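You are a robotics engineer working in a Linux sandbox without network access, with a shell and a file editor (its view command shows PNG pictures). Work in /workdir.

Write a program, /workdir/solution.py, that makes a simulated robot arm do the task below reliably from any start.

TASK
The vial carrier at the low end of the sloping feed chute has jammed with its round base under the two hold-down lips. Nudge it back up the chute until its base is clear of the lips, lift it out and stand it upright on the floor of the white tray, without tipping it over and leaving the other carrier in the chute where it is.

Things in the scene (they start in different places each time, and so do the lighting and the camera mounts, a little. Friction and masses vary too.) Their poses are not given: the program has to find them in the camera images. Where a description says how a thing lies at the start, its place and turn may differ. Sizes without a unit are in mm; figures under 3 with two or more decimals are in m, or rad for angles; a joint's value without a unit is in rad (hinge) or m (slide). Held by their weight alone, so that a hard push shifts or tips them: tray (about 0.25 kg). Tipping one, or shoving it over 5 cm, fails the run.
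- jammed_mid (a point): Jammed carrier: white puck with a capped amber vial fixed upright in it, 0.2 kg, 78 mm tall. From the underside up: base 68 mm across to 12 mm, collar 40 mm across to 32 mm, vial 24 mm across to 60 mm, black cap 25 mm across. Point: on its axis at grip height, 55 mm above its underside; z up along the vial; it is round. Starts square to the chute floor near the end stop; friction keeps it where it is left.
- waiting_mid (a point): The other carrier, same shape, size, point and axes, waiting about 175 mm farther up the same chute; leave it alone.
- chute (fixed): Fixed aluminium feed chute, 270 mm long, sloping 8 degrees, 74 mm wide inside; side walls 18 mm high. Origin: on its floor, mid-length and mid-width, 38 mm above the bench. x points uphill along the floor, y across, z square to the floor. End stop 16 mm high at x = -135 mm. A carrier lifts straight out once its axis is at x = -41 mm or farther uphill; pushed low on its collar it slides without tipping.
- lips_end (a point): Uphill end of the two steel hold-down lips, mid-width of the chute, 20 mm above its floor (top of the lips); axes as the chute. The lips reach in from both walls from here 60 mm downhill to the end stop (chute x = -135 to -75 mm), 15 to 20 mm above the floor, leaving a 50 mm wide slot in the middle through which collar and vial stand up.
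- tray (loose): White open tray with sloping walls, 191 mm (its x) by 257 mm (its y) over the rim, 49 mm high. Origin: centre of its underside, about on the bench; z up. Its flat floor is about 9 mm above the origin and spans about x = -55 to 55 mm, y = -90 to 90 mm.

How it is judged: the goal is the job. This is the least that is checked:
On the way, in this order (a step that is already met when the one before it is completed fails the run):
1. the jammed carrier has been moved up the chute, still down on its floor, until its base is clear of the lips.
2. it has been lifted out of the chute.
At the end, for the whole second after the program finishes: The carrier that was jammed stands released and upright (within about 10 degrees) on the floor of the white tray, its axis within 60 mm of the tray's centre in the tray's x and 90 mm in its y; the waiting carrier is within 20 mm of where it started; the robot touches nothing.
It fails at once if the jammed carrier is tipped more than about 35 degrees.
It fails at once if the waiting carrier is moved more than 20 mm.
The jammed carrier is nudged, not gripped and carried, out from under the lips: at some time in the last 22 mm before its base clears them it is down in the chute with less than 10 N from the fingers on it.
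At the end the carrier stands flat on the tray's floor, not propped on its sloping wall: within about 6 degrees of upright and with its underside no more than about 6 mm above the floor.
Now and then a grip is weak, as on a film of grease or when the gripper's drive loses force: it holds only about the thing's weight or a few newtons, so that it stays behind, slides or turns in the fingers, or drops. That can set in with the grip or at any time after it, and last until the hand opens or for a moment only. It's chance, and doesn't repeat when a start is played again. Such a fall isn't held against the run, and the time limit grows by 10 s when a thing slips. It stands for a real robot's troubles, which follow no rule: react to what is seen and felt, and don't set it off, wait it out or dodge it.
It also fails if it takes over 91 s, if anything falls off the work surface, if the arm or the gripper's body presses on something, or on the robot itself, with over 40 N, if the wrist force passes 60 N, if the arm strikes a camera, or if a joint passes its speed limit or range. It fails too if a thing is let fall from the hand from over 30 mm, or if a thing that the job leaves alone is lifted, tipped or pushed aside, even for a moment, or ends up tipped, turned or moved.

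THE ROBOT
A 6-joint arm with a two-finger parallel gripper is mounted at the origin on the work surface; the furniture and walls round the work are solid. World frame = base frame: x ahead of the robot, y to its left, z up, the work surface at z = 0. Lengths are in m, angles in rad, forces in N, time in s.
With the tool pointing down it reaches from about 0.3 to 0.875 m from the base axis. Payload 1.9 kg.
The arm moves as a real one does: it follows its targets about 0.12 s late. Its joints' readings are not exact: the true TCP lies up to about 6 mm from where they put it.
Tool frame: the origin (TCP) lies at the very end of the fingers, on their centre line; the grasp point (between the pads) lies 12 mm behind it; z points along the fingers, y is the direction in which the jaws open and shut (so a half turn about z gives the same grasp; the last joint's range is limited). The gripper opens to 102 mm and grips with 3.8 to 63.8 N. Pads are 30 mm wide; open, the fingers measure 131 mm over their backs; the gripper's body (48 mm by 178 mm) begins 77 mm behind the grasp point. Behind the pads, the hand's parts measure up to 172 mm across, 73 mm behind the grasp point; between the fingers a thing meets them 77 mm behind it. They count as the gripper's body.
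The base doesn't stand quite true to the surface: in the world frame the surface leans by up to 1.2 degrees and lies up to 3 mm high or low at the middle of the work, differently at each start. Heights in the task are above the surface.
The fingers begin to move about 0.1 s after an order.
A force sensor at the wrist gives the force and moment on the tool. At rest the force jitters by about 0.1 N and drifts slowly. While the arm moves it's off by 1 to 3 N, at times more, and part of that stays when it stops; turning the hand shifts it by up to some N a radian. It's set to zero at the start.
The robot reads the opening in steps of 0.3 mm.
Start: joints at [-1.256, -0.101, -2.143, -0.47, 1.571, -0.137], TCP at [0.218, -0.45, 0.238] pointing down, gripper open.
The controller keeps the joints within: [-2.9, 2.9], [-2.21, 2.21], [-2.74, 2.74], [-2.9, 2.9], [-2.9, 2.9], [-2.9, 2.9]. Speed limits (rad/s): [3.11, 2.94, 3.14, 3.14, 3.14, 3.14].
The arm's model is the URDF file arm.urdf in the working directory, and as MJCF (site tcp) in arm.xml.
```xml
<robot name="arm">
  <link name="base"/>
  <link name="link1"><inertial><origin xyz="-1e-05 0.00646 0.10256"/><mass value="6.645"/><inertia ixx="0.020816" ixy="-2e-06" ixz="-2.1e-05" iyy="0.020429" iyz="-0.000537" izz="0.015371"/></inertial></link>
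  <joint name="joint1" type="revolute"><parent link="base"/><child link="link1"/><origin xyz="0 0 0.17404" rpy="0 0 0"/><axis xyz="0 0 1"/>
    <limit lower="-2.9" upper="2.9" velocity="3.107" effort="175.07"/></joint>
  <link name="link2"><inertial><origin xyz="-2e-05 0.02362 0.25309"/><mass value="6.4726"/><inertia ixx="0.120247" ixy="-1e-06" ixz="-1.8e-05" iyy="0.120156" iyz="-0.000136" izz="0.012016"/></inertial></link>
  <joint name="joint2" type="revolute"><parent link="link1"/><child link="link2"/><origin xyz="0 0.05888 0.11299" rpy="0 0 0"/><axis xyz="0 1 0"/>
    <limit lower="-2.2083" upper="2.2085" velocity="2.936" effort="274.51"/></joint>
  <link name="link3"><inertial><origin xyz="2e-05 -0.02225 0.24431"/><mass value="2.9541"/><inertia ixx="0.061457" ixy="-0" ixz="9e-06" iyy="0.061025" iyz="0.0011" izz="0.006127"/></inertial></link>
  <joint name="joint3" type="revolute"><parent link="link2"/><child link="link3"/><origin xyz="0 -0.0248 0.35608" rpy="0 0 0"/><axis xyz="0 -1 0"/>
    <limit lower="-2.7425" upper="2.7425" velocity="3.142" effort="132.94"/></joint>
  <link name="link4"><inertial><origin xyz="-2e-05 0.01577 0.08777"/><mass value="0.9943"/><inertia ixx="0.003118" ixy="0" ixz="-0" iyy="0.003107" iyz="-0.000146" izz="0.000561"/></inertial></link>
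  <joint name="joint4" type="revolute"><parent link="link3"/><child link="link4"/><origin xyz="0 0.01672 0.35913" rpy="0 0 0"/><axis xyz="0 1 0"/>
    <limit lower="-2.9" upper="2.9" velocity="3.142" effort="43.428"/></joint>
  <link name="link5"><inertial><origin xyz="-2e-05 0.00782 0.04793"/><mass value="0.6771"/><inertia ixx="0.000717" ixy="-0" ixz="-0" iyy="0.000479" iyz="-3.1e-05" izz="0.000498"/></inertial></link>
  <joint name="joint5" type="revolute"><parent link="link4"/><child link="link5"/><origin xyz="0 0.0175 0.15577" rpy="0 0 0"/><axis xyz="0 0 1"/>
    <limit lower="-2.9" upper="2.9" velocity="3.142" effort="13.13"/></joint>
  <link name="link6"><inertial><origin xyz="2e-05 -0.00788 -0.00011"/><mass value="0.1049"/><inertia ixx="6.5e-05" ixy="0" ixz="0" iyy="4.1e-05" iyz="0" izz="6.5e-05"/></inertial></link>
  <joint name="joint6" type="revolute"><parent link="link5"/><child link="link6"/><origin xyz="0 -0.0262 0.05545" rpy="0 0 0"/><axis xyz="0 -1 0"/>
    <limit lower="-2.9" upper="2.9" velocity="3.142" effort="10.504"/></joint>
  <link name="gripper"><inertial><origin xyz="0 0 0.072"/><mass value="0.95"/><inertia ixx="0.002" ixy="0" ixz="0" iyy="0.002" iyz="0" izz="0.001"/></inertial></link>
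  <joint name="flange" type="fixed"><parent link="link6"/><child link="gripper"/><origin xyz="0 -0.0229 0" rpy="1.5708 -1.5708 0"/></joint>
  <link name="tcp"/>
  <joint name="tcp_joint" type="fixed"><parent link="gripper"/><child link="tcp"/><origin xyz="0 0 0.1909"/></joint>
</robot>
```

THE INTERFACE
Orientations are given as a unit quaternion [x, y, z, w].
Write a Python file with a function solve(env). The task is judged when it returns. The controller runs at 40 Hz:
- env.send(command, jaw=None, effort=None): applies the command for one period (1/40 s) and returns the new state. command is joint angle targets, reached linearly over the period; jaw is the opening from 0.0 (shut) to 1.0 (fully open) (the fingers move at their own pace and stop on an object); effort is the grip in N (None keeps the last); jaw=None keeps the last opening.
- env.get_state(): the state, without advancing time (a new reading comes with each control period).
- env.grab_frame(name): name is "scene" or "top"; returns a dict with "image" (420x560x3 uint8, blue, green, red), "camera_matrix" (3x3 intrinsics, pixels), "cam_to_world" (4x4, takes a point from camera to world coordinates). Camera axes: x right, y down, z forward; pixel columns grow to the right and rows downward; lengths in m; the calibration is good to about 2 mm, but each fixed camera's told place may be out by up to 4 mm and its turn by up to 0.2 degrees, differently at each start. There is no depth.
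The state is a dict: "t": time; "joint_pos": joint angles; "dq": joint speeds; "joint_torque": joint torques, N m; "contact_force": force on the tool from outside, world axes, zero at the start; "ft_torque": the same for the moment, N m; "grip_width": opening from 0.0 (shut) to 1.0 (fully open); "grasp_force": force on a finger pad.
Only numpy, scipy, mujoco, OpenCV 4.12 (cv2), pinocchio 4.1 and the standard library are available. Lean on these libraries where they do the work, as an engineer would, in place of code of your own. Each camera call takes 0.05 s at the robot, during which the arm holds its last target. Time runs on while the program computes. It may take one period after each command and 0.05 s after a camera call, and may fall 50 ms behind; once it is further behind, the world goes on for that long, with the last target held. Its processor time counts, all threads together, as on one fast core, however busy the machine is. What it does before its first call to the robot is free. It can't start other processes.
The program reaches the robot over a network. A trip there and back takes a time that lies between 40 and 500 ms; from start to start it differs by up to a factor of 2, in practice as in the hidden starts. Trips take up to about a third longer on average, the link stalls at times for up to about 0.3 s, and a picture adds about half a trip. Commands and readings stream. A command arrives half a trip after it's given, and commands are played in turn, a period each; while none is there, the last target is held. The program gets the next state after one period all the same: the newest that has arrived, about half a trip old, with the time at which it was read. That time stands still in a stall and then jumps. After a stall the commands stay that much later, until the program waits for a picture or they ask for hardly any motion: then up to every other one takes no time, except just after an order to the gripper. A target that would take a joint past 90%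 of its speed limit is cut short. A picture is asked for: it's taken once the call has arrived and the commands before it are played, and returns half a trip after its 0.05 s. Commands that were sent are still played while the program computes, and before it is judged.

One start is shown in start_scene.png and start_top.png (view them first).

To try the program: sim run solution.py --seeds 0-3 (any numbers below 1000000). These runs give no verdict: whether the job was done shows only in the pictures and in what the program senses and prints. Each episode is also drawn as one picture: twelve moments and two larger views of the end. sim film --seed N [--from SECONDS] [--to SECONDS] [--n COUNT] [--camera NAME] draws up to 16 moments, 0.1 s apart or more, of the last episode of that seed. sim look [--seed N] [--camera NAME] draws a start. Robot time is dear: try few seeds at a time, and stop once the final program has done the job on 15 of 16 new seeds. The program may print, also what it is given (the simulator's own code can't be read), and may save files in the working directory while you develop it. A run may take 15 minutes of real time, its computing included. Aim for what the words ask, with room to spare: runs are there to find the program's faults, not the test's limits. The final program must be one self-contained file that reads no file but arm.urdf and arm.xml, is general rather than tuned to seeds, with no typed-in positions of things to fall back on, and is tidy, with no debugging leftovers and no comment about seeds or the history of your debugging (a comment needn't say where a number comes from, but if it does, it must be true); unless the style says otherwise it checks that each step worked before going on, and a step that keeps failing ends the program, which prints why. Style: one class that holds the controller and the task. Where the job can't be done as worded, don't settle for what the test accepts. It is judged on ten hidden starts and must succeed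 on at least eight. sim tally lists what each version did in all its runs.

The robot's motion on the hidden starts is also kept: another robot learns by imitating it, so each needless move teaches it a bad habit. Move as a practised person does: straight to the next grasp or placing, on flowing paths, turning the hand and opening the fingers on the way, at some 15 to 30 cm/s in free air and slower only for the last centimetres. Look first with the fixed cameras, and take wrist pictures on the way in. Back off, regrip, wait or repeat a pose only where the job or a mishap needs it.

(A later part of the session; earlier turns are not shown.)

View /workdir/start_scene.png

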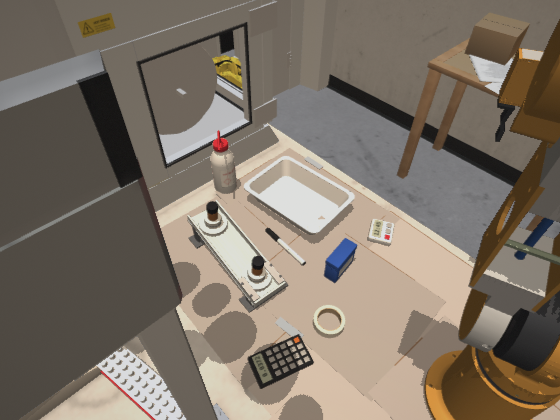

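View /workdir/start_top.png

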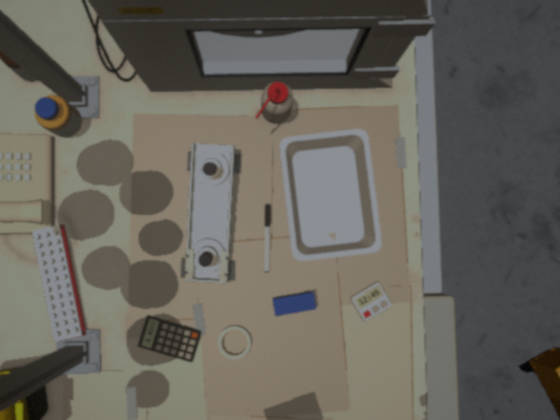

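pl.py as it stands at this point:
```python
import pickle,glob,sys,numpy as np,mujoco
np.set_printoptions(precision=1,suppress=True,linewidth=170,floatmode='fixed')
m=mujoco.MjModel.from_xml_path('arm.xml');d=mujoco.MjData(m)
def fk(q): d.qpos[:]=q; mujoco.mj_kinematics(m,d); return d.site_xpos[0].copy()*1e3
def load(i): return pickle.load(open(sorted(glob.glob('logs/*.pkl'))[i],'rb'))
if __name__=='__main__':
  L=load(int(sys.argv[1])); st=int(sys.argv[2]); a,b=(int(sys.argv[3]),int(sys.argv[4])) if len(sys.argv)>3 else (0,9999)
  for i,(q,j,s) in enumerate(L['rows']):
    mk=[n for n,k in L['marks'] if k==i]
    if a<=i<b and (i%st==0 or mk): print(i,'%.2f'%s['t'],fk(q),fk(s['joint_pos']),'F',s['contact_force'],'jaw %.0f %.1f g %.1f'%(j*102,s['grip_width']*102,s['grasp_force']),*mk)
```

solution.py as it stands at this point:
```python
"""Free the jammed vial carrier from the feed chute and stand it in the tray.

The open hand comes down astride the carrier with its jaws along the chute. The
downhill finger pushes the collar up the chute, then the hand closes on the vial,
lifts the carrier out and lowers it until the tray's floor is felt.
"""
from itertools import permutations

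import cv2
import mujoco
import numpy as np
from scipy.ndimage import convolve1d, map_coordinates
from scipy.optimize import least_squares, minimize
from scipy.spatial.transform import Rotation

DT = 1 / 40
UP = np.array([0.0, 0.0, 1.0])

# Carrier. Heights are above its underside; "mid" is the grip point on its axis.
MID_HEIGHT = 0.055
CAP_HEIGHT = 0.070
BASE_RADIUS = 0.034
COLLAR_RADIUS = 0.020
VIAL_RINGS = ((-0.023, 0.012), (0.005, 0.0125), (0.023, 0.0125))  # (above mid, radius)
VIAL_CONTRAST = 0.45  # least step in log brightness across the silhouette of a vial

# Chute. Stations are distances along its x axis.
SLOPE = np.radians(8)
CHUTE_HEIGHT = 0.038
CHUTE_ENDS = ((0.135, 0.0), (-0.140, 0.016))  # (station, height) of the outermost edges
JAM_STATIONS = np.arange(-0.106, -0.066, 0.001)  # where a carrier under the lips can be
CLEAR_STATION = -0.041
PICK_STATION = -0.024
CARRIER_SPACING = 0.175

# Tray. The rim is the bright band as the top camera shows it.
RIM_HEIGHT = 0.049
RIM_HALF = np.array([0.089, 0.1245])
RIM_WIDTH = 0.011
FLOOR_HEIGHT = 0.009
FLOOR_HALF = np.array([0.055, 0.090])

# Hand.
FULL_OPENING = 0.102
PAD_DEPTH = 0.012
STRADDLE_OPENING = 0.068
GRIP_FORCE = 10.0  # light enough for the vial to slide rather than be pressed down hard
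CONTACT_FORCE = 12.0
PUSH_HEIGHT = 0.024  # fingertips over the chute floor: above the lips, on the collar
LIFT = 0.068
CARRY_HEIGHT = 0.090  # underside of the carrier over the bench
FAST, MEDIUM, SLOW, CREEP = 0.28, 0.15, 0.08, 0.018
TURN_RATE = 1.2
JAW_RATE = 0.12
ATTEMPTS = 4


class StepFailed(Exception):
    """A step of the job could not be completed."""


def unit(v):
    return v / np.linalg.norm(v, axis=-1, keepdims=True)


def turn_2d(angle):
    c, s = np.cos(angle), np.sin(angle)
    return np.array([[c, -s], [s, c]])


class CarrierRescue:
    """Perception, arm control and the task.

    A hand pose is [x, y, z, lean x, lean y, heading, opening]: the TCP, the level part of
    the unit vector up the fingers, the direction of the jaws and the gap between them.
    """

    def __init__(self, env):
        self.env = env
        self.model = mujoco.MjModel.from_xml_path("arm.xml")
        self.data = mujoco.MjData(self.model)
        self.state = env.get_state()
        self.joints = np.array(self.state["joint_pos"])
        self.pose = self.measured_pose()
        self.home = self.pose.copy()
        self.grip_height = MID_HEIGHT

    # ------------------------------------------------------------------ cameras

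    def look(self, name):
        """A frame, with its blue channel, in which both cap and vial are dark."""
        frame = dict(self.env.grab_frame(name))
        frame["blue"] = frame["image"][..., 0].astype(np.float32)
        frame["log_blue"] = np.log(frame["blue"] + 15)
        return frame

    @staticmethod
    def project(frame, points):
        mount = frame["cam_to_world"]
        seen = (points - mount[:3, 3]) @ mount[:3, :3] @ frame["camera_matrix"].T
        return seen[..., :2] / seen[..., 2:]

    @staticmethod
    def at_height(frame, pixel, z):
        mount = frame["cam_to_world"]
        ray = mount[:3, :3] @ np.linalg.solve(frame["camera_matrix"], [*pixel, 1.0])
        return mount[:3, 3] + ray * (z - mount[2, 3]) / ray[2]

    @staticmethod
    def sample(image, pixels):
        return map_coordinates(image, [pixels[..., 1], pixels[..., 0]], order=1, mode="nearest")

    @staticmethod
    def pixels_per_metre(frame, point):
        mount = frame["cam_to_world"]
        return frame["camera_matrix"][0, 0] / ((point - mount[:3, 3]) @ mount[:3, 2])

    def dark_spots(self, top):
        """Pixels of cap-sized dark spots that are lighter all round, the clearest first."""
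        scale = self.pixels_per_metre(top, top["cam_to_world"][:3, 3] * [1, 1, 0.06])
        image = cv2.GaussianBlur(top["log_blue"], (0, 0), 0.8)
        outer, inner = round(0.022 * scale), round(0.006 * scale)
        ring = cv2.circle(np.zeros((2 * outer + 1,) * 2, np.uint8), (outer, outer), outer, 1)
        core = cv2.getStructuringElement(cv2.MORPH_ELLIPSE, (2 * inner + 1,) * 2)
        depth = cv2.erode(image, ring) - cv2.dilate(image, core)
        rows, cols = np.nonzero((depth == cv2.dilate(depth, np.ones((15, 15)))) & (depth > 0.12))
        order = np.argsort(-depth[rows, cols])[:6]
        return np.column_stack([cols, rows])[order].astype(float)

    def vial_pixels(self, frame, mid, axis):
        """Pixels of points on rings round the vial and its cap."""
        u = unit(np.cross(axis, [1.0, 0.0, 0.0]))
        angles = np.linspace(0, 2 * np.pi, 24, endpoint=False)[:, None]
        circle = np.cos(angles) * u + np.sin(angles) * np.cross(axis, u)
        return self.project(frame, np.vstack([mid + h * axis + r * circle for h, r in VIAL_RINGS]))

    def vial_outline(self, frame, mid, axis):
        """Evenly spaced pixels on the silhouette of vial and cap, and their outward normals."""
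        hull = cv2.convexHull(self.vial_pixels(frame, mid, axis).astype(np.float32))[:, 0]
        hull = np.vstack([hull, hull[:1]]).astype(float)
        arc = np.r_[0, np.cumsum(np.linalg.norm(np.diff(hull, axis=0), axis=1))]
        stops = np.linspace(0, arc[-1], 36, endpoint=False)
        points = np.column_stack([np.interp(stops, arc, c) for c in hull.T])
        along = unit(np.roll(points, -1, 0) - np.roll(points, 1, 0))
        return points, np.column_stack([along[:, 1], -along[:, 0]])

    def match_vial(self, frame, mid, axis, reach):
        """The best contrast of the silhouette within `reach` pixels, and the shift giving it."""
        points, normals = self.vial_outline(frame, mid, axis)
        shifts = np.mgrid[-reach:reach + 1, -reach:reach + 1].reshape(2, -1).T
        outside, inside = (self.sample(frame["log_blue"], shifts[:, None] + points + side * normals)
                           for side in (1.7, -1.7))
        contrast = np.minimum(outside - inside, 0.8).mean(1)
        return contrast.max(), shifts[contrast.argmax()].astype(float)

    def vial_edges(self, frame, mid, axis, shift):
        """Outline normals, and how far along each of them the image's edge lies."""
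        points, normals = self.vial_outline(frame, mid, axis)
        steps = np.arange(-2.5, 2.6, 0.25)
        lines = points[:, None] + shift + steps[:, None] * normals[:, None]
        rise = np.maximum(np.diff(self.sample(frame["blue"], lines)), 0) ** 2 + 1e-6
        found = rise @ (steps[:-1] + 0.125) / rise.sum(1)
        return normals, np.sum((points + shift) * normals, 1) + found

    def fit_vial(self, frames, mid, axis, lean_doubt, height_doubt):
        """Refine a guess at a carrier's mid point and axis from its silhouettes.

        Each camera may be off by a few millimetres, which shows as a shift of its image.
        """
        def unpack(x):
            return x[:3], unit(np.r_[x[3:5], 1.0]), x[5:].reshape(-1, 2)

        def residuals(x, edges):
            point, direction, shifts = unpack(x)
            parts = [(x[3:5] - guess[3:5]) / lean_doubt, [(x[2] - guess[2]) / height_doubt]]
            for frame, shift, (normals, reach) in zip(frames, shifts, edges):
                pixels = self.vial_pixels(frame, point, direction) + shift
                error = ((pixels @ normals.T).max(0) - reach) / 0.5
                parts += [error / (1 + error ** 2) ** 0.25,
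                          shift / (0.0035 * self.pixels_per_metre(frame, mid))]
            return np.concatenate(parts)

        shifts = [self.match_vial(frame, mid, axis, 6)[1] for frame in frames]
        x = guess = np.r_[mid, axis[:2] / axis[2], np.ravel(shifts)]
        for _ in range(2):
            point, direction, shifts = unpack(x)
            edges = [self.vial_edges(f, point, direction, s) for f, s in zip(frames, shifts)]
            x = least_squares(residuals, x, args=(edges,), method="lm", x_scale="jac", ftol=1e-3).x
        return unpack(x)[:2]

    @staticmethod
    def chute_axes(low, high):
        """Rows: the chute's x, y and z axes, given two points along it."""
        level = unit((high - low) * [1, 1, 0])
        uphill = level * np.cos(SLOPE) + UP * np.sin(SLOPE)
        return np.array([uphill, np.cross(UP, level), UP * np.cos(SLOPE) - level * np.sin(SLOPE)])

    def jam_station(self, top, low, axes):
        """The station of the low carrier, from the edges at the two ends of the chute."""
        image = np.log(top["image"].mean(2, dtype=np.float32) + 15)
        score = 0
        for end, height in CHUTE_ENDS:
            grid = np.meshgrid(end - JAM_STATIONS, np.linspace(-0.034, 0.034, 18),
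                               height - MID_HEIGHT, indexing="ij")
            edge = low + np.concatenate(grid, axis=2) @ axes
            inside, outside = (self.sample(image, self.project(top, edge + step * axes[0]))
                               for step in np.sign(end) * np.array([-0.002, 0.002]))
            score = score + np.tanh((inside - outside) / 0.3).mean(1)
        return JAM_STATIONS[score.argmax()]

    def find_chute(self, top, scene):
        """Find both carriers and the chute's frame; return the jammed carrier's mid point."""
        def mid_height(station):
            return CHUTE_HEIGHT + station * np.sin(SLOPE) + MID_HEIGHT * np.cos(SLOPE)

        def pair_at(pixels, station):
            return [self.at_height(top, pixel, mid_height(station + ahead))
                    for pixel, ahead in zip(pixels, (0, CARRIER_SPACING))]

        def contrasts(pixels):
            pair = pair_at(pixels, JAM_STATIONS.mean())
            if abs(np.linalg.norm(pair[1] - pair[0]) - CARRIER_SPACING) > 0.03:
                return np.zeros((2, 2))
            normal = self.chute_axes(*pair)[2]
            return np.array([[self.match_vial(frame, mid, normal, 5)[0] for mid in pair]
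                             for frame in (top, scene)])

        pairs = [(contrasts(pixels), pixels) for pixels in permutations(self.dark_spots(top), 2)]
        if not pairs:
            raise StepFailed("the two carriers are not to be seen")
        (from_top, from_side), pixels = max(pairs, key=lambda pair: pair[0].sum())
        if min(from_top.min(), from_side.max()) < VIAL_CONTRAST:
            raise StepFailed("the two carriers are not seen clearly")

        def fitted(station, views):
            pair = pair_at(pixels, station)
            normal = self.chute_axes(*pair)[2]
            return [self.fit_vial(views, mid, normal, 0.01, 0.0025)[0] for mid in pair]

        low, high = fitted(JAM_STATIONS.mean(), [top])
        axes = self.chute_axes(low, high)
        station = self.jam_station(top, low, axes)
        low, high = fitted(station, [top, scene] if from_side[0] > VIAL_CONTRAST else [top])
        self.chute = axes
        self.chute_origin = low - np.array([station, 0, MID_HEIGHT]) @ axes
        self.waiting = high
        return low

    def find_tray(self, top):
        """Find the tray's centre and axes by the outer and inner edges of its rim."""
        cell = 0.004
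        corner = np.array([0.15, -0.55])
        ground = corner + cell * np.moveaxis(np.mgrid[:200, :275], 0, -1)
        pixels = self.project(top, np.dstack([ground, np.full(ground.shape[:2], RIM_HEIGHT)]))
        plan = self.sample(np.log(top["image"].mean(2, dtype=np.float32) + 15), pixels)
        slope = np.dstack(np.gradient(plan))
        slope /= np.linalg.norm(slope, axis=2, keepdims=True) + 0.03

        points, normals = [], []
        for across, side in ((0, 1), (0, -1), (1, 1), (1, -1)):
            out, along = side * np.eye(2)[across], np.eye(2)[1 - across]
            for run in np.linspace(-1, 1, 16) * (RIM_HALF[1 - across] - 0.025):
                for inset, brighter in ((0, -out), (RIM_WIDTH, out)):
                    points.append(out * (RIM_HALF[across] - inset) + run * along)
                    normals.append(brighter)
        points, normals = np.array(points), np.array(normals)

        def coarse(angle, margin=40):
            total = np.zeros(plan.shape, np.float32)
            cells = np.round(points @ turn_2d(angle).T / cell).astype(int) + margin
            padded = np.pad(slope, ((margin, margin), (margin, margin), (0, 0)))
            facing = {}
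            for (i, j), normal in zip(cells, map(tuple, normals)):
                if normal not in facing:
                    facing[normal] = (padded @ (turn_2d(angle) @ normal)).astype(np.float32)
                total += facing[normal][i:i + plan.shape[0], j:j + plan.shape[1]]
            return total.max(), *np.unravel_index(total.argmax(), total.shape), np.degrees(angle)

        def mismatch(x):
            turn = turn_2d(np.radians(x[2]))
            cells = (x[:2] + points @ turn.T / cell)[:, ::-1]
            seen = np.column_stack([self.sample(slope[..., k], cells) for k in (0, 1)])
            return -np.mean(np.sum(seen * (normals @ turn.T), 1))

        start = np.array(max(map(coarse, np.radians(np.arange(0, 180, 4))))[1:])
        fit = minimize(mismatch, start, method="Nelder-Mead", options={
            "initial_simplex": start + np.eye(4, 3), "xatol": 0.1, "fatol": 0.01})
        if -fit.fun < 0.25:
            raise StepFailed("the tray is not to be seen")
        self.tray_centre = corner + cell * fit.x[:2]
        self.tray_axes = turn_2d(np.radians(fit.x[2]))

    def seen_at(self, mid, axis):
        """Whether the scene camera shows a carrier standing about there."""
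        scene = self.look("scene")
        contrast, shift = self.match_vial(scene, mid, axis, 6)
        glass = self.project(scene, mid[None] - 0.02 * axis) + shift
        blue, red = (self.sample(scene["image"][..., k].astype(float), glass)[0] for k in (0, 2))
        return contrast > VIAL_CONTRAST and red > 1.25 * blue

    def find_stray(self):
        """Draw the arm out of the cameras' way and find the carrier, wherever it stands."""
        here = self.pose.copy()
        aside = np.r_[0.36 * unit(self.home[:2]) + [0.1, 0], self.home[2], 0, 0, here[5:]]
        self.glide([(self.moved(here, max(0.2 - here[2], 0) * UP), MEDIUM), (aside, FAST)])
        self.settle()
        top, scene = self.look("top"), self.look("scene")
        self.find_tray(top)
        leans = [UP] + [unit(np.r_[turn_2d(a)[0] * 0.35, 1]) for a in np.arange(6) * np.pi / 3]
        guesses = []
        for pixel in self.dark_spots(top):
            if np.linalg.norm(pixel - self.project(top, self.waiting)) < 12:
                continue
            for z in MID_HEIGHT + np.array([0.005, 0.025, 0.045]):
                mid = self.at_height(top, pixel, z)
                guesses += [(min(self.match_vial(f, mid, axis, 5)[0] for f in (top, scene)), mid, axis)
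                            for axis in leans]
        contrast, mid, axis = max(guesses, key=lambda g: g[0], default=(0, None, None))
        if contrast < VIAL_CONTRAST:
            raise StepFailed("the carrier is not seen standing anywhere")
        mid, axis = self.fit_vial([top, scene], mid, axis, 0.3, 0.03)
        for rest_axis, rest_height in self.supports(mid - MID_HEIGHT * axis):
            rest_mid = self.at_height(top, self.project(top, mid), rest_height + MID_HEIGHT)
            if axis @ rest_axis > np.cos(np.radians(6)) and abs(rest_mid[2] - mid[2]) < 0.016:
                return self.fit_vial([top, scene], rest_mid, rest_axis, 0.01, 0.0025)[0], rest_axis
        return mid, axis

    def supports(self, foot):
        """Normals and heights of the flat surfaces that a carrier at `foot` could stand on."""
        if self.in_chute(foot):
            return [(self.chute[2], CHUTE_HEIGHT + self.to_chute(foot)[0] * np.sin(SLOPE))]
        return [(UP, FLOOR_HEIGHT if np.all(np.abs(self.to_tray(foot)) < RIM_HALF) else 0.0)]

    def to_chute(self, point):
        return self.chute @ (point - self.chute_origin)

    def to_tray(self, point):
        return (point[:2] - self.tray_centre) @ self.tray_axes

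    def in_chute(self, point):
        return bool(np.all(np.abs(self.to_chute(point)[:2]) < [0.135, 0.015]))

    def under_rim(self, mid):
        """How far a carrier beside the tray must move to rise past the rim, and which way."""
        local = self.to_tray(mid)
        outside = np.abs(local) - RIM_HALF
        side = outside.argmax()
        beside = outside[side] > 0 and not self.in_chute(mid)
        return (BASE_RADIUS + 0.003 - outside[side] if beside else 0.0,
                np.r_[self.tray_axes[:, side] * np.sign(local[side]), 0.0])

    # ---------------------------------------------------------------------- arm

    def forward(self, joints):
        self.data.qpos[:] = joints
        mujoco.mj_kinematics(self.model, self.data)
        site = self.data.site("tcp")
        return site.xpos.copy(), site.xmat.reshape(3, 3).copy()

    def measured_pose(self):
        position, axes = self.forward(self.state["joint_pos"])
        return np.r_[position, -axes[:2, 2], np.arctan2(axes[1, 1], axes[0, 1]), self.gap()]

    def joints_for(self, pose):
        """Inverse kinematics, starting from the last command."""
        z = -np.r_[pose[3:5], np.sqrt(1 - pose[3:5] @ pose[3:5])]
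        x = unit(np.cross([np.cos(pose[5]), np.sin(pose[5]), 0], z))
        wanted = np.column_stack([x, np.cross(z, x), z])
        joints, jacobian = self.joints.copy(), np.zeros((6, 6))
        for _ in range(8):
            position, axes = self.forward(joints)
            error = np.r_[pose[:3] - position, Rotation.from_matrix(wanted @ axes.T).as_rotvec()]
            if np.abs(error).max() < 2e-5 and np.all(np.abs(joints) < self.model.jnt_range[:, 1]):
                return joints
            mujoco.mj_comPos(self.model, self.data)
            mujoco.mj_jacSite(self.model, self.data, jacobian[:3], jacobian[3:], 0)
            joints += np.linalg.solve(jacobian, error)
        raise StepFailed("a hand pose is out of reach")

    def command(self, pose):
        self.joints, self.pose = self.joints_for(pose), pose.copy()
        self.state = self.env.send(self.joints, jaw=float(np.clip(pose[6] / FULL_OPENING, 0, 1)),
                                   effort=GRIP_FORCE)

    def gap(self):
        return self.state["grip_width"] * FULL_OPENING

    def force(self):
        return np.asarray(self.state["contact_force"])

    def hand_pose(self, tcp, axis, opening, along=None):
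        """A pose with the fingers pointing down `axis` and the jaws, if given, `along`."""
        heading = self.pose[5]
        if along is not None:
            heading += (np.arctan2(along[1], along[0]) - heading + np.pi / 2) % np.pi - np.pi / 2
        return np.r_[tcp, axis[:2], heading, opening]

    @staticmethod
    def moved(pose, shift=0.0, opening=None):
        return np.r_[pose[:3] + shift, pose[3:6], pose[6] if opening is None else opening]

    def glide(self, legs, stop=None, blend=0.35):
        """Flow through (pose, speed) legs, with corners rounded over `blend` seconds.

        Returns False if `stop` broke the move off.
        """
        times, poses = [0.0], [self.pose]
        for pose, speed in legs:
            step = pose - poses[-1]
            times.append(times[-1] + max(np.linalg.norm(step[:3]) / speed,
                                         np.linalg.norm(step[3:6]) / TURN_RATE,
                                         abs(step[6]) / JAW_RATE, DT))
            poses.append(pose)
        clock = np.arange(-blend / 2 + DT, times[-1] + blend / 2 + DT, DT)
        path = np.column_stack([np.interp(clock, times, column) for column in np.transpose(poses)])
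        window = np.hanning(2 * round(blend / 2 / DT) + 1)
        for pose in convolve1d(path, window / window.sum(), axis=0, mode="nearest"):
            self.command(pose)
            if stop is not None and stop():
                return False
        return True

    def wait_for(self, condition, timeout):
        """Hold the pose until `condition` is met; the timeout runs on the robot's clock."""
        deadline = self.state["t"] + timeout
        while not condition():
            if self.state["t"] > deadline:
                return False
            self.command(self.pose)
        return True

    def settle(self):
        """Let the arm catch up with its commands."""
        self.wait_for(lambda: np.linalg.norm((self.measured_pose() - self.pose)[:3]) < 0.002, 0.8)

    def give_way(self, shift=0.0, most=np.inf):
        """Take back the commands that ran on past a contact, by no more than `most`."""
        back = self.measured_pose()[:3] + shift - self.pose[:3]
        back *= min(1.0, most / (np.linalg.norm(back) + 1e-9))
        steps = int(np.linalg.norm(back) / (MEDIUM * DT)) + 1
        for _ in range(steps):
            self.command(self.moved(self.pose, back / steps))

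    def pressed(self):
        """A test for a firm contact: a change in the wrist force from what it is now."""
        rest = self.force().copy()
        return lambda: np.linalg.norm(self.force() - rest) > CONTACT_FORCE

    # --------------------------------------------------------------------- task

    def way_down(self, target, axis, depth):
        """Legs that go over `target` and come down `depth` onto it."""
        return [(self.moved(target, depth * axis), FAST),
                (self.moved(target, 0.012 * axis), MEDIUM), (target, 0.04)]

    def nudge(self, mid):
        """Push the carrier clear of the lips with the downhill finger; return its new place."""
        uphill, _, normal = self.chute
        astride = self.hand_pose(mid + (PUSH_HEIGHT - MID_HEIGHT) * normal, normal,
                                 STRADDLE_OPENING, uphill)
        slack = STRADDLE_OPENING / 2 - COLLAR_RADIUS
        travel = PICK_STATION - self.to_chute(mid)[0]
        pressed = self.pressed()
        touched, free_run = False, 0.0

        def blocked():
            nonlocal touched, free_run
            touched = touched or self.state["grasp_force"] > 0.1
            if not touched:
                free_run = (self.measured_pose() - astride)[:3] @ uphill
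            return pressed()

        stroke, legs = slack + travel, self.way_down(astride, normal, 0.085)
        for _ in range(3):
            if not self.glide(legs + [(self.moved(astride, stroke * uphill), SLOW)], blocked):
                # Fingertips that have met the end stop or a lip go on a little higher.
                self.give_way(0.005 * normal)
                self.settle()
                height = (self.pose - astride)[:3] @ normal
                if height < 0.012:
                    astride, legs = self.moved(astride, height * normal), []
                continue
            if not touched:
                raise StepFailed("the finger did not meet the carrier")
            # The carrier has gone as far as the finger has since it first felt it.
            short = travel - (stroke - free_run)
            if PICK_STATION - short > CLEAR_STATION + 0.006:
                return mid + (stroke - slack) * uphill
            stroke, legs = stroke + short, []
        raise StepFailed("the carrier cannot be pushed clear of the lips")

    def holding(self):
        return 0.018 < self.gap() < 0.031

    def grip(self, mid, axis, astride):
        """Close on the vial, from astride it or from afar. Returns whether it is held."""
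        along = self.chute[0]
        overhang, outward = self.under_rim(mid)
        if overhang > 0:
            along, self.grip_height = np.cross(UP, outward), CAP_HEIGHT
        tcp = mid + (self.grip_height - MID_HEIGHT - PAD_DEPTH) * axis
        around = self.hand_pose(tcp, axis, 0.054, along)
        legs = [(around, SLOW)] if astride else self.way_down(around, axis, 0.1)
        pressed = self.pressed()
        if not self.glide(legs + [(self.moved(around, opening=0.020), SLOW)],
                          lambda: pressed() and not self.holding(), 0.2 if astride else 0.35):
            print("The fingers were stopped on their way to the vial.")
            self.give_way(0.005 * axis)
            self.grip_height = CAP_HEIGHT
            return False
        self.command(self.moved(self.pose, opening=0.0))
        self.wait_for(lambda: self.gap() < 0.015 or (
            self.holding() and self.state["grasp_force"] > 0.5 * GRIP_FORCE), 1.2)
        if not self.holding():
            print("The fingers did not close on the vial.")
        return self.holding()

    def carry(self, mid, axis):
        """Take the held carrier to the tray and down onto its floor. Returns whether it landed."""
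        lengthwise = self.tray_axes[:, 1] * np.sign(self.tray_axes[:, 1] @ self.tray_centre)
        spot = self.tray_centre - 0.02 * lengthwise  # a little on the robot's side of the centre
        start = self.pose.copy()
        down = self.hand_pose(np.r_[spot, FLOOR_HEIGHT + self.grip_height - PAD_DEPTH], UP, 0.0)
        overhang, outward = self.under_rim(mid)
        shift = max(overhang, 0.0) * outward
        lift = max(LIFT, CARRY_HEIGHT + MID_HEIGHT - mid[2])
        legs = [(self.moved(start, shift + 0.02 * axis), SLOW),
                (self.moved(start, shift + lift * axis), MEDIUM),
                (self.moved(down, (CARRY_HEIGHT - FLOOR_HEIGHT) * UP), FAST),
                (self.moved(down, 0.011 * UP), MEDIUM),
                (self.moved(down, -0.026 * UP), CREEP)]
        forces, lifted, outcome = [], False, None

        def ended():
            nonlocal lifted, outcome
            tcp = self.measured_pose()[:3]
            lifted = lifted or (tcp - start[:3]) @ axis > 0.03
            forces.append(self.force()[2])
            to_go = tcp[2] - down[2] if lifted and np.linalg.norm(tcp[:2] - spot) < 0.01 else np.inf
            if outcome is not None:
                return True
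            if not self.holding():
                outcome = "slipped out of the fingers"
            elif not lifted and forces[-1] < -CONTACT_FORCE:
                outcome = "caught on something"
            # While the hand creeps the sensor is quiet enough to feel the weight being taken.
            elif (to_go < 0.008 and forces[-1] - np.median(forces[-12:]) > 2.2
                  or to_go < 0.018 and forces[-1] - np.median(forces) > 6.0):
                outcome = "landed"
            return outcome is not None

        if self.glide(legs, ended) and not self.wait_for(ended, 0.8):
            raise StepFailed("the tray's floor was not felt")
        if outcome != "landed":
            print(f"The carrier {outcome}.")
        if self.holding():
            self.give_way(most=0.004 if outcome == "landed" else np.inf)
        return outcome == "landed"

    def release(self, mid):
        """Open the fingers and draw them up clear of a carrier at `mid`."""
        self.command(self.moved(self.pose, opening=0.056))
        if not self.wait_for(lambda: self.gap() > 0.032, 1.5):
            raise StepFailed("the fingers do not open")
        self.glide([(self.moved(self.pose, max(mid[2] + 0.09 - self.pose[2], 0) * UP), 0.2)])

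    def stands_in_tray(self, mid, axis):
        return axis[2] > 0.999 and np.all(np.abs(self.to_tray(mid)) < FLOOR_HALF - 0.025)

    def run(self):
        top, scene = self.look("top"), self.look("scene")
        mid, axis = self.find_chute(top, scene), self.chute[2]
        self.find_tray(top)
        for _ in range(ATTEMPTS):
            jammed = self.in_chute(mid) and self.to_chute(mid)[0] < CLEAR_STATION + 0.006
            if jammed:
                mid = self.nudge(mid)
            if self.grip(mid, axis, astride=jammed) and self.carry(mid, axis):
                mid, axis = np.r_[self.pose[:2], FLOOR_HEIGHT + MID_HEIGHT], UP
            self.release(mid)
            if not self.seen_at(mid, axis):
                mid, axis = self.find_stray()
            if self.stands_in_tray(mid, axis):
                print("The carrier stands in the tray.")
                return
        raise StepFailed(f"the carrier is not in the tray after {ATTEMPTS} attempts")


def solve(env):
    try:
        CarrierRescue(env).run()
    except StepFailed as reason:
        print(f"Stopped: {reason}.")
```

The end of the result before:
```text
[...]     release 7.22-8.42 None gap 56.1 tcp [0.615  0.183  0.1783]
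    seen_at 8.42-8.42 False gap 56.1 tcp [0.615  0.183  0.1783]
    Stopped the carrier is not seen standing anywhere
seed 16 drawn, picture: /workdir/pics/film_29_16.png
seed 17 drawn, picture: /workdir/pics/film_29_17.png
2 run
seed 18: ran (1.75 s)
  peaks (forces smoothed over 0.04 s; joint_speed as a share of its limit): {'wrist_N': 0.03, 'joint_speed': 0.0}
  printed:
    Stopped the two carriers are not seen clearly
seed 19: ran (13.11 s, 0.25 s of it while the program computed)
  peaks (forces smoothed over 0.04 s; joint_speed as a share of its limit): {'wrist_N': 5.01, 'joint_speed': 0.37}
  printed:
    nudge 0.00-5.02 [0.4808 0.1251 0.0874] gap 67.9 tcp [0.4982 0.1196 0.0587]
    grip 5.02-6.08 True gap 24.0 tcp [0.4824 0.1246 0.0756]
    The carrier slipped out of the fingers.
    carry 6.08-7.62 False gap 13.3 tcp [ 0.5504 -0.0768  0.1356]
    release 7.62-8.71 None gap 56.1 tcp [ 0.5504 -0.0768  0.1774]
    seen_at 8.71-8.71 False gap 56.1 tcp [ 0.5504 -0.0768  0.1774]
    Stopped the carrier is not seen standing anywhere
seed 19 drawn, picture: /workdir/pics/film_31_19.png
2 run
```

```bash
cd /workdir; python3 - <<'E'
from pl import *
import cv2
rows=[]
for i in(-4,-3,-2,-1):
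  L=load(i); print(i,len(L['frames']),L['geo']['chute_origin'])
  rows.append(np.hstack([cv2.resize(f[2]['image'][80:330,120:450],None,fx=2,fy=2,interpolation=cv2.INTER_CUBIC) for f in L['frames'][-2:]]))
cv2.imwrite('z.png',np.vstack(rows))
E
```

View /workdir/z.png

```text
-4 5 [ 0.6 -0.2  0.0]
-3 5 [0.6 0.1 0.0]
-2 2 None
-1 5 [0.5 0.1 0.0]
```

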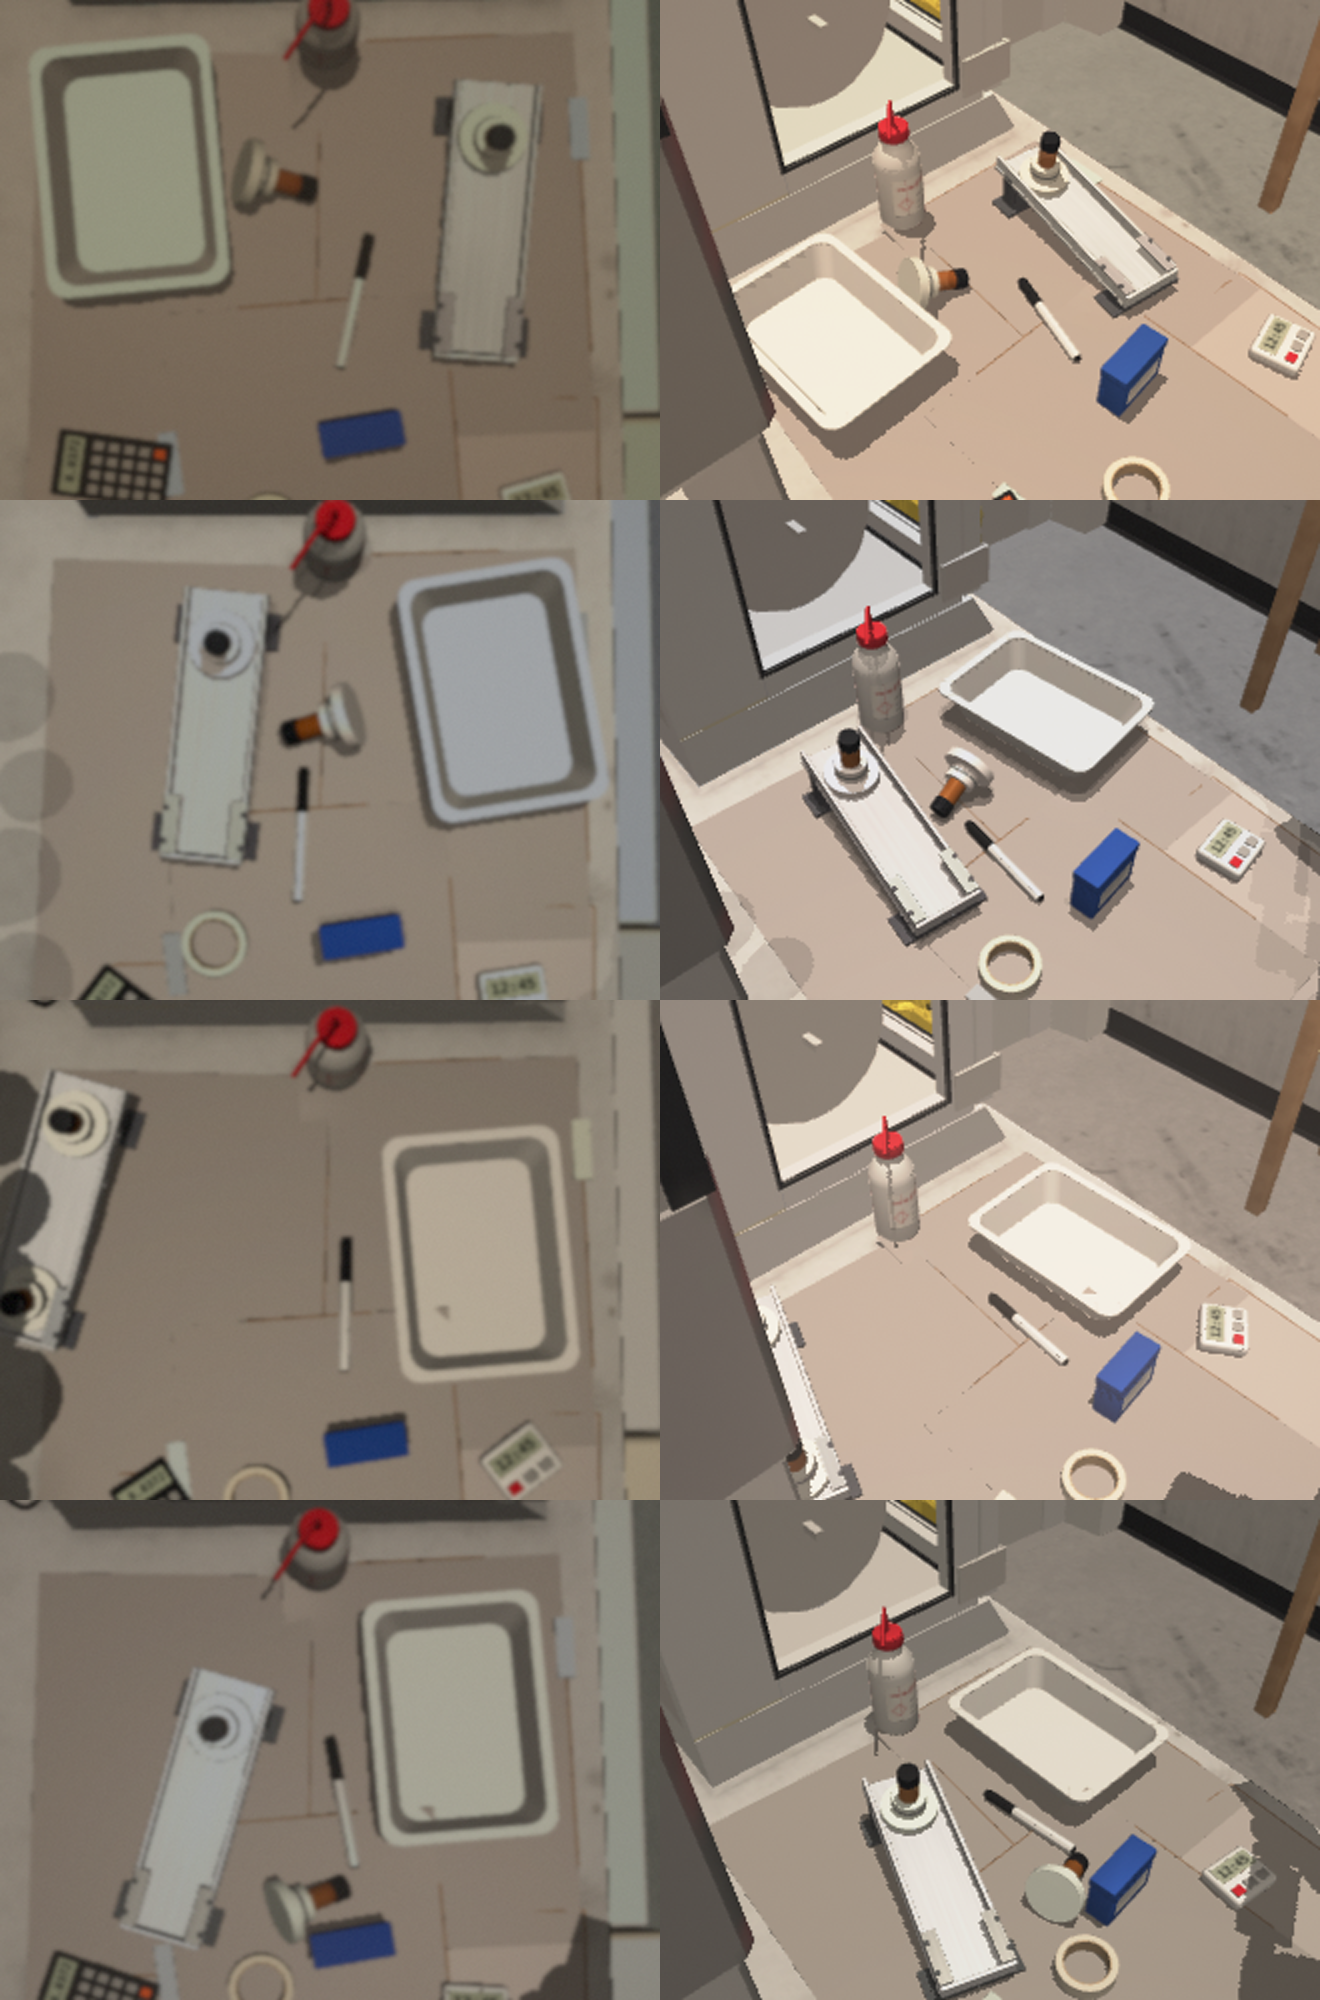

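```bash
cd /workdir; cat > sets.py <<'E'
import pickle,glob,numpy as np
from solution import *
class E:
    def __init__(s,d): s.d=d
    def grab_frame(s,n): return s.d[n]
def sets():
    seen=set()
    D=[pickle.load(open(f,'rb')) for f in sorted(glob.glob('d/*.pkl'))]+[{n:f for n,k,f in pickle.load(open(f,'rb'))['frames'][:2]} for f in sorted(glob.glob('logs/*.pkl'))]
    for d in D:
        k=tuple(d['top']['cam_to_world'][:3,3].round(5))
        if k in seen: continue
        seen.add(k); r=CarrierRescue.__new__(CarrierRescue); r.env=E(d); yield r,r.look('top'),r.look('scene')
E
python3 - <<'E'
from sets import *
acc=[]
for r,top,sc in sets():
    try: low=r.find_chute(top,sc)
    except StepFailed: continue
    lt=r.fit_vial([top],low,r.chute[2],.01,.0001)[0]; o=r.chute_origin+r.at_height(top,r.project(top,low)+r.match_vial(top,low,r.chute[2],5)[1],low[2])-low
    X,Y=np.meshgrid(np.arange(.15,-.15,-.00025),np.arange(.06,-.06,-.00025),indexing='ij')
    P=o+X[...,None]*r.chute[0]+Y[...,None]*r.chute[1]+.021*r.chute[2]
    im=r.sample(top['log_blue'],r.project(top,P)); acc.append(im-im.mean())
A=np.mean(acc,0); print(len(acc)); A=cv2.normalize(A,None,0,255,cv2.NORM_MINMAX).astype(np.uint8); cv2.imwrite('z.png',A.T)
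E
```

View /workdir/z.png

```text
19
```

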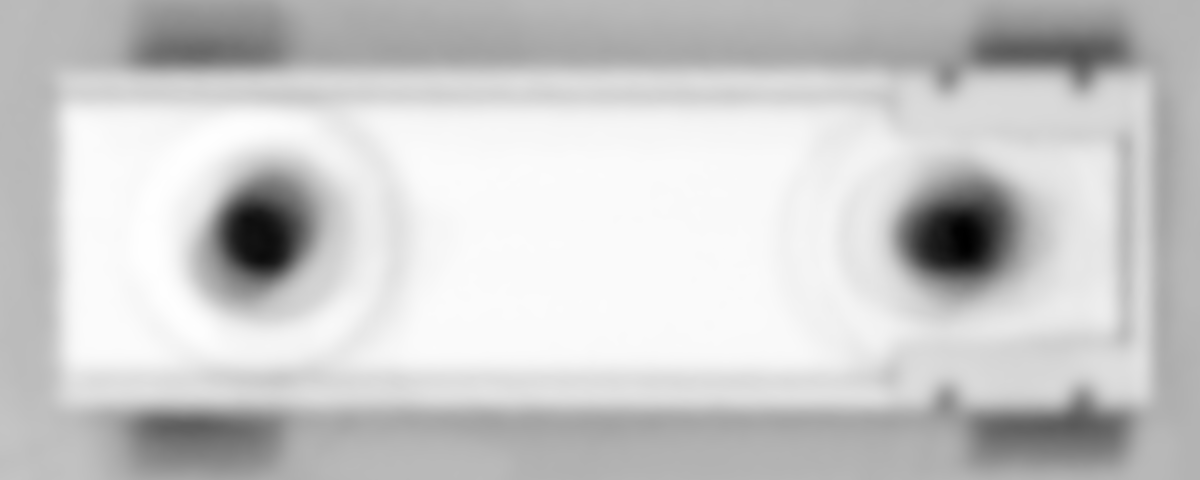

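```bash
cd /workdir; python3 - <<'E'
s=open('solution.py').read()
def rep(a,b):
    global s
    assert s.count(a)==1,a
    s=s.replace(a,b)
rep("CHUTE_ENDS = ((0.135, 0.0), (-0.140, 0.016))","CHUTE_ENDS = ((0.135, 0.0), (-0.139, 0.016))")
rep("JAM_STATIONS =","LIP_SCREWS = np.array([[x, y, 0.021] for x in (-0.0875, -0.121) for y in (-0.039, 0.039)])\nJAM_STATIONS =")
rep('''        frame["log_blue"] = np.log(frame["blue"] + 15)
''','''        frame["log_blue"] = np.log(frame["blue"] + 15)
        frame["log_grey"] = np.log(frame["image"].mean(2, dtype=np.float32) + 15)
''')
rep('"""A frame, with its blue channel, in which both cap and vial are dark."""','"""A frame with grey and blue images added; in blue, both cap and vial are dark."""')
rep('''np.log(top["image"].mean(2, dtype=np.float32) + 15), pixels)''','''top["log_grey"], pixels)''')
a=s.index("    def jam_station"); b=s.index("    def find_tray")
s=s[:a]+'''    def match_chute(self, top, low, axes):
        """How well the chute's ends and the lips' screws fit round a carrier, and its station."""
        def brightness(points):
            return self.sample(top["log_grey"], self.project(top, low + points @ axes))

        x, y, z = np.eye(3)
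        origins = -JAM_STATIONS[:, None, None] * x - MID_HEIGHT * z
        score = 0
        for end, height in CHUTE_ENDS:
            edge = origins + end * x + height * z + np.linspace(-0.034, 0.034, 18)[:, None] * y
            step = 0.002 * np.sign(end) * x
            score += 0.5 * np.tanh((brightness(edge - step) - brightness(edge + step)) / 0.3).mean(1)
        screws = origins + LIP_SCREWS + np.linspace(-0.003, 0.003, 5)[:, None, None, None] * y
        beside = np.minimum(brightness(screws - 0.006 * x), brightness(screws + 0.006 * x))
        score += np.tanh((beside - brightness(screws)) / 0.15).mean(2).max(0)
        return score.max(), JAM_STATIONS[score.argmax()]

    def find_chute(self, top, scene):
        """Find both carriers and the chute's frame; return the jammed carrier's mid point."""
        def fitted(pixels, station, views):
            heights = CHUTE_HEIGHT + MID_HEIGHT * np.cos(SLOPE) + np.sin(SLOPE) * (
                station + np.array([0, CARRIER_SPACING]))
            pair = [self.at_height(top, pixel, z) for pixel, z in zip(pixels, heights)]
            normal = self.chute_axes(*pair)[2]
            return [self.fit_vial(views, mid, normal, 0.01, 0.0025)[0] for mid in pair]

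        guesses = []
        for pixels in permutations(self.dark_spots(top), 2):
            span = np.subtract(*(self.at_height(top, p, CHUTE_HEIGHT + MID_HEIGHT) for p in pixels))
            if abs(np.linalg.norm(span) - CARRIER_SPACING) < 0.03:
                pair = fitted(pixels, JAM_STATIONS.mean(), [top])
                axes = self.chute_axes(*pair)
                fit, station = self.match_chute(top, pair[0], axes)
                above, aside = ([self.match_vial(frame, mid, axes[2], 5)[0] for mid in pair]
                                for frame in (top, scene))
                if min(above) > VIAL_CONTRAST:
                    guesses.append((fit + 0.5 * sum(aside), aside[0], pixels, station, axes))
        self.dbg = [(round(float(g[0]), 2), round(float(g[1]), 2)) for g in guesses]
        if not guesses:
            raise StepFailed("the two carriers are not to be seen")
        _, aside, pixels, station, self.chute = max(guesses, key=lambda guess: guess[0])
        # The scene camera helps only if nothing hides the jammed carrier from it.
        low, self.waiting = fitted(pixels, station, [top, scene] if aside > 0.65 else [top])
        self.chute_origin = low - np.array([station, 0, MID_HEIGHT]) @ self.chute
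        return low

'''+s[b:]
a=s.index("    def seen_at"); b=s.index("    def supports")
s=s[:a]+'''    def seen_at(self, mid, axis):
        """Whether the scene camera shows a carrier standing about there."""
        scene = self.look("scene")
        contrast, shift = self.match_vial(scene, mid, axis, 6)
        glass = self.project(scene, mid[None] - 0.02 * axis) + shift
        blue, red = (self.sample(scene["image"][..., k].astype(float), glass)[0] for k in (0, 2))
        return contrast > VIAL_CONTRAST and red > 1.25 * blue

    def find_stray(self, last_mid, last_axis):
        """Draw the arm out of the cameras' way and find the carrier, wherever it stands."""
        here = self.pose.copy()
        aside = np.r_[0.36 * unit(self.home[:2]) + [0.1, 0], self.home[2], 0, 0, here[5:]]
        self.glide([(self.moved(here, max(0.2 - here[2], 0) * UP), MEDIUM), (aside, FAST)])
        self.settle()
        top, scene = self.look("top"), self.look("scene")
        self.find_tray(top)
        leans = [UP] + [unit(np.r_[turn_2d(a)[0] * 0.35, 1]) for a in np.arange(6) * np.pi / 3]
        spots = [pixel for pixel in self.dark_spots(top)
                 if np.linalg.norm(pixel - self.project(top, self.waiting)) > 12]
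        guesses = [(self.at_height(top, pixel, MID_HEIGHT + z), axis)
                   for pixel in spots for z in (0.005, 0.025, 0.045) for axis in leans]
        contrasts = [min(self.match_vial(frame, *guess, 5)[0] for frame in (top, scene))
                     for guess in guesses]
        if max(contrasts, default=0) < VIAL_CONTRAST:
            # Hidden from the scene camera, it may yet be where it was left.
            if any(np.linalg.norm(pixel - self.project(top, last_mid)) < 8 for pixel in spots):
                return self.fit_vial([top], last_mid, last_axis, 0.01, 0.001)[0], last_axis
            raise StepFailed("the carrier is not seen standing anywhere; it may have fallen over")
        mid, axis = self.fit_vial([top, scene], *guesses[np.argmax(contrasts)], 0.3, 0.03)
        normal, height = self.ground(mid - MID_HEIGHT * axis)
        if axis @ normal < np.cos(np.radians(6)) or abs(height + MID_HEIGHT - mid[2]) > 0.016:
            return mid, axis
        resting = self.at_height(top, self.project(top, mid), height + MID_HEIGHT)
        return self.fit_vial([top, scene], resting, normal, 0.01, 0.0025)[0], normal

'''+s[b:]
a=s.index("    def supports"); b=s.index("    def to_chute")
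s=s[:a]+'''    def ground(self, foot):
        """Normal and height of the surface under `foot`: chute floor, tray floor or bench."""
        if self.in_chute(foot):
            return self.chute[2], CHUTE_HEIGHT + self.to_chute(foot)[0] * np.sin(SLOPE)
        return UP, FLOOR_HEIGHT if np.all(np.abs(self.to_tray(foot)) < RIM_HALF) else 0.0

'''+s[b:]
rep("self.find_stray()","self.find_stray(mid, axis)")
open('solution.py','w').write(s)
E
cat > ta.py <<'E'
from sets import *
import time
np.set_printoptions(precision=4,suppress=True,linewidth=150)
for r,top,sc in sets():
    t=time.process_time(); low=r.find_chute(top,sc); t=time.process_time()-t; d=getattr(r,'dbg',0); r.find_tray(top)
    o=r.chute_origin,r.chute[0][:2],r.to_chute(low)[0].round(4),r.to_chute(r.waiting)[0].round(4)
    sp=r.dark_spots(top)
    blind=dict(sc); blind['log_blue']=sc['log_blue']*0; l2=r.find_chute(top,blind)
    print(*o,r.tray_centre,'%.2f'%t,d,'blind',[g[0] for g in getattr(r,'dbg',[])],'%.1f'%(1e3*np.linalg.norm(l2-low)))
E
OMP_NUM_THREADS=1 python3 ta.py
```

```text
[ 0.5536 -0.1665  0.0368] [ 0.9303 -0.3394] -0.08 0.0895 [0.5503 0.1939] 0.09 [(1.17, 0.62), (2.32, 0.78)] blind [0.59, 1.56] 4.0
[ 0.6013 -0.1401  0.036 ] [ 0.9367 -0.3213] -0.086 0.0865 [0.4801 0.1707] 0.14 [(0.88, 0.51), (0.74, 0.76), (2.42, 0.79), (0.8, 0.03)] blind [0.3, 0.26, 1.62, 0.4] 0.9
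[ 0.6224 -0.1769  0.0375] [ 0.96   -0.2429] -0.08 0.0865 [0.5639 0.1497] 0.15 [(0.93, 0.51), (0.71, 0.59), (2.24, 0.74)] blind [0.35, 0.37, 1.51] 1.4
[0.6076 0.0858 0.0372] [0.9434 0.301 ] -0.094 0.0849 [ 0.6161 -0.1454] 0.14 [(2.28, 0.8), (0.59, 0.68), (0.84, 0.52)] blind [1.48, 0.23, 0.31] 1.7
[0.5629 0.0757 0.0362] [0.9885 0.0597] -0.095 0.085 [ 0.5936 -0.1997] 0.16 [(2.18, 0.79), (0.64, 0.67), (0.62, 0.56), (0.74, 0.14), (0.77, 0.04)] blind [1.4, 0.3, 0.1, 0.3, 0.55] 2.9
[ 0.632  -0.1921  0.035 ] [ 0.9458 -0.2933] -0.086 0.0854 [0.6304 0.1765] 0.08 [(2.07, 0.8), (0.88, 0.78)] blind [1.27, 0.21] 3.9
[ 0.5794 -0.0742  0.0377] [ 0.9486 -0.2842] -0.087 0.0855 [0.6081 0.1408] 0.14 [(2.06, 0.78), (0.7, 0.47), (0.48, 0.45), (0.54, 0.04)] blind [1.28, 0.16, 0.21, 0.19] 2.3
[0.5595 0.1894 0.0365] [ 0.9822 -0.1261] -0.08 0.0859 [ 0.5997 -0.1861] 0.13 [(2.19, 0.8), (0.95, 0.45), (0.92, 0.04)] blind [1.39, 0.47, 0.59] 2.3
[0.5769 0.1004 0.0374] [ 0.9787 -0.1508] -0.079 0.0858 [ 0.63 -0.16] 0.13 [(2.01, 0.77), (0.8, 0.55), (0.7, 0.08)] blind [1.24, 0.25, 0.31] 1.2
[0.6027 0.1399 0.0366] [ 0.9718 -0.1902] -0.089 0.0838 [ 0.6062 -0.151 ] 0.14 [(2.2, 0.8), (0.67, 0.67), (0.61, 0.53), (0.63, 0.14)] blind [1.4, 0.3, 0.11, 0.4] 2.0
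[ 0.609  -0.1355  0.0376] [0.9707 0.196 ] -0.088 0.0829 [0.5708 0.204 ] 0.20 [(2.11, 0.78), (0.71, 0.48), (0.5, 0.43), (0.87, 0.03)] blind [1.33, 0.17, 0.23, 0.55] 1.8
[0.5629 0.1758 0.0353] [0.9727 0.1856] -0.089 0.082 [ 0.6394 -0.1911] 0.09 [(2.39, 0.79), (1.15, 0.73)] blind [1.6, 0.58] 3.5
[0.5871 0.122  0.0356] [ 0.9665 -0.2156] -0.083 0.0805 [ 0.5794 -0.0875] 0.15 [(2.18, 0.79), (0.78, 0.53)] blind [1.41, 0.24] 1.8
[0.5215 0.1386 0.037 ] [ 0.9756 -0.1696] -0.079 0.0839 [ 0.5965 -0.1542] 0.09 [(2.34, 0.78), (1.07, 0.49)] blind [1.55, 0.58] 2.2
[0.6018 0.0807 0.0377] [0.955 0.262] -0.087 0.0884 [ 0.6301 -0.1838] 0.13 [(1.13, 0.39), (0.45, 0.38), (2.29, 0.68), (0.59, 0.06)] blind [0.73, 0.22, 1.62, 0.26] 0.5
[ 0.583  -0.1665  0.0361] [ 0.9409 -0.3087] -0.081 0.0853 [0.5815 0.0468] 0.08 [(2.08, 0.79)] blind [1.29] 3.2
[ 0.5767 -0.1669  0.0371] [ 0.9864 -0.0869] -0.096 0.0818 [0.6349 0.1848] 0.21 [(2.4, 0.8), (2.4, 0.8), (0.94, 0.5), (0.92, 0.5)] blind [1.6, 1.6, 0.38, 0.36] 2.2
[0.5847 0.1071 0.0371] [ 0.9846 -0.1056] -0.084 0.0822 [ 0.6176 -0.1876] 0.09 [(2.34, 0.77), (0.85, 0.53)] blind [1.56, 0.3] 2.8
[0.6113 0.2774 0.037 ] [ 0.9503 -0.2783] -0.095 0.0891 [ 0.5612 -0.1531] 0.07 [(0.56, 0.28), (1.73, 0.42)] blind [0.21, 1.37] 0.0
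[0.5098 0.1159 0.0363] [ 0.9434 -0.3009] -0.081 0.0853 [ 0.598  -0.1488] 0.09 [(0.91, 0.49), (2.24, 0.8)] blind [0.41, 1.44] 3.3
```

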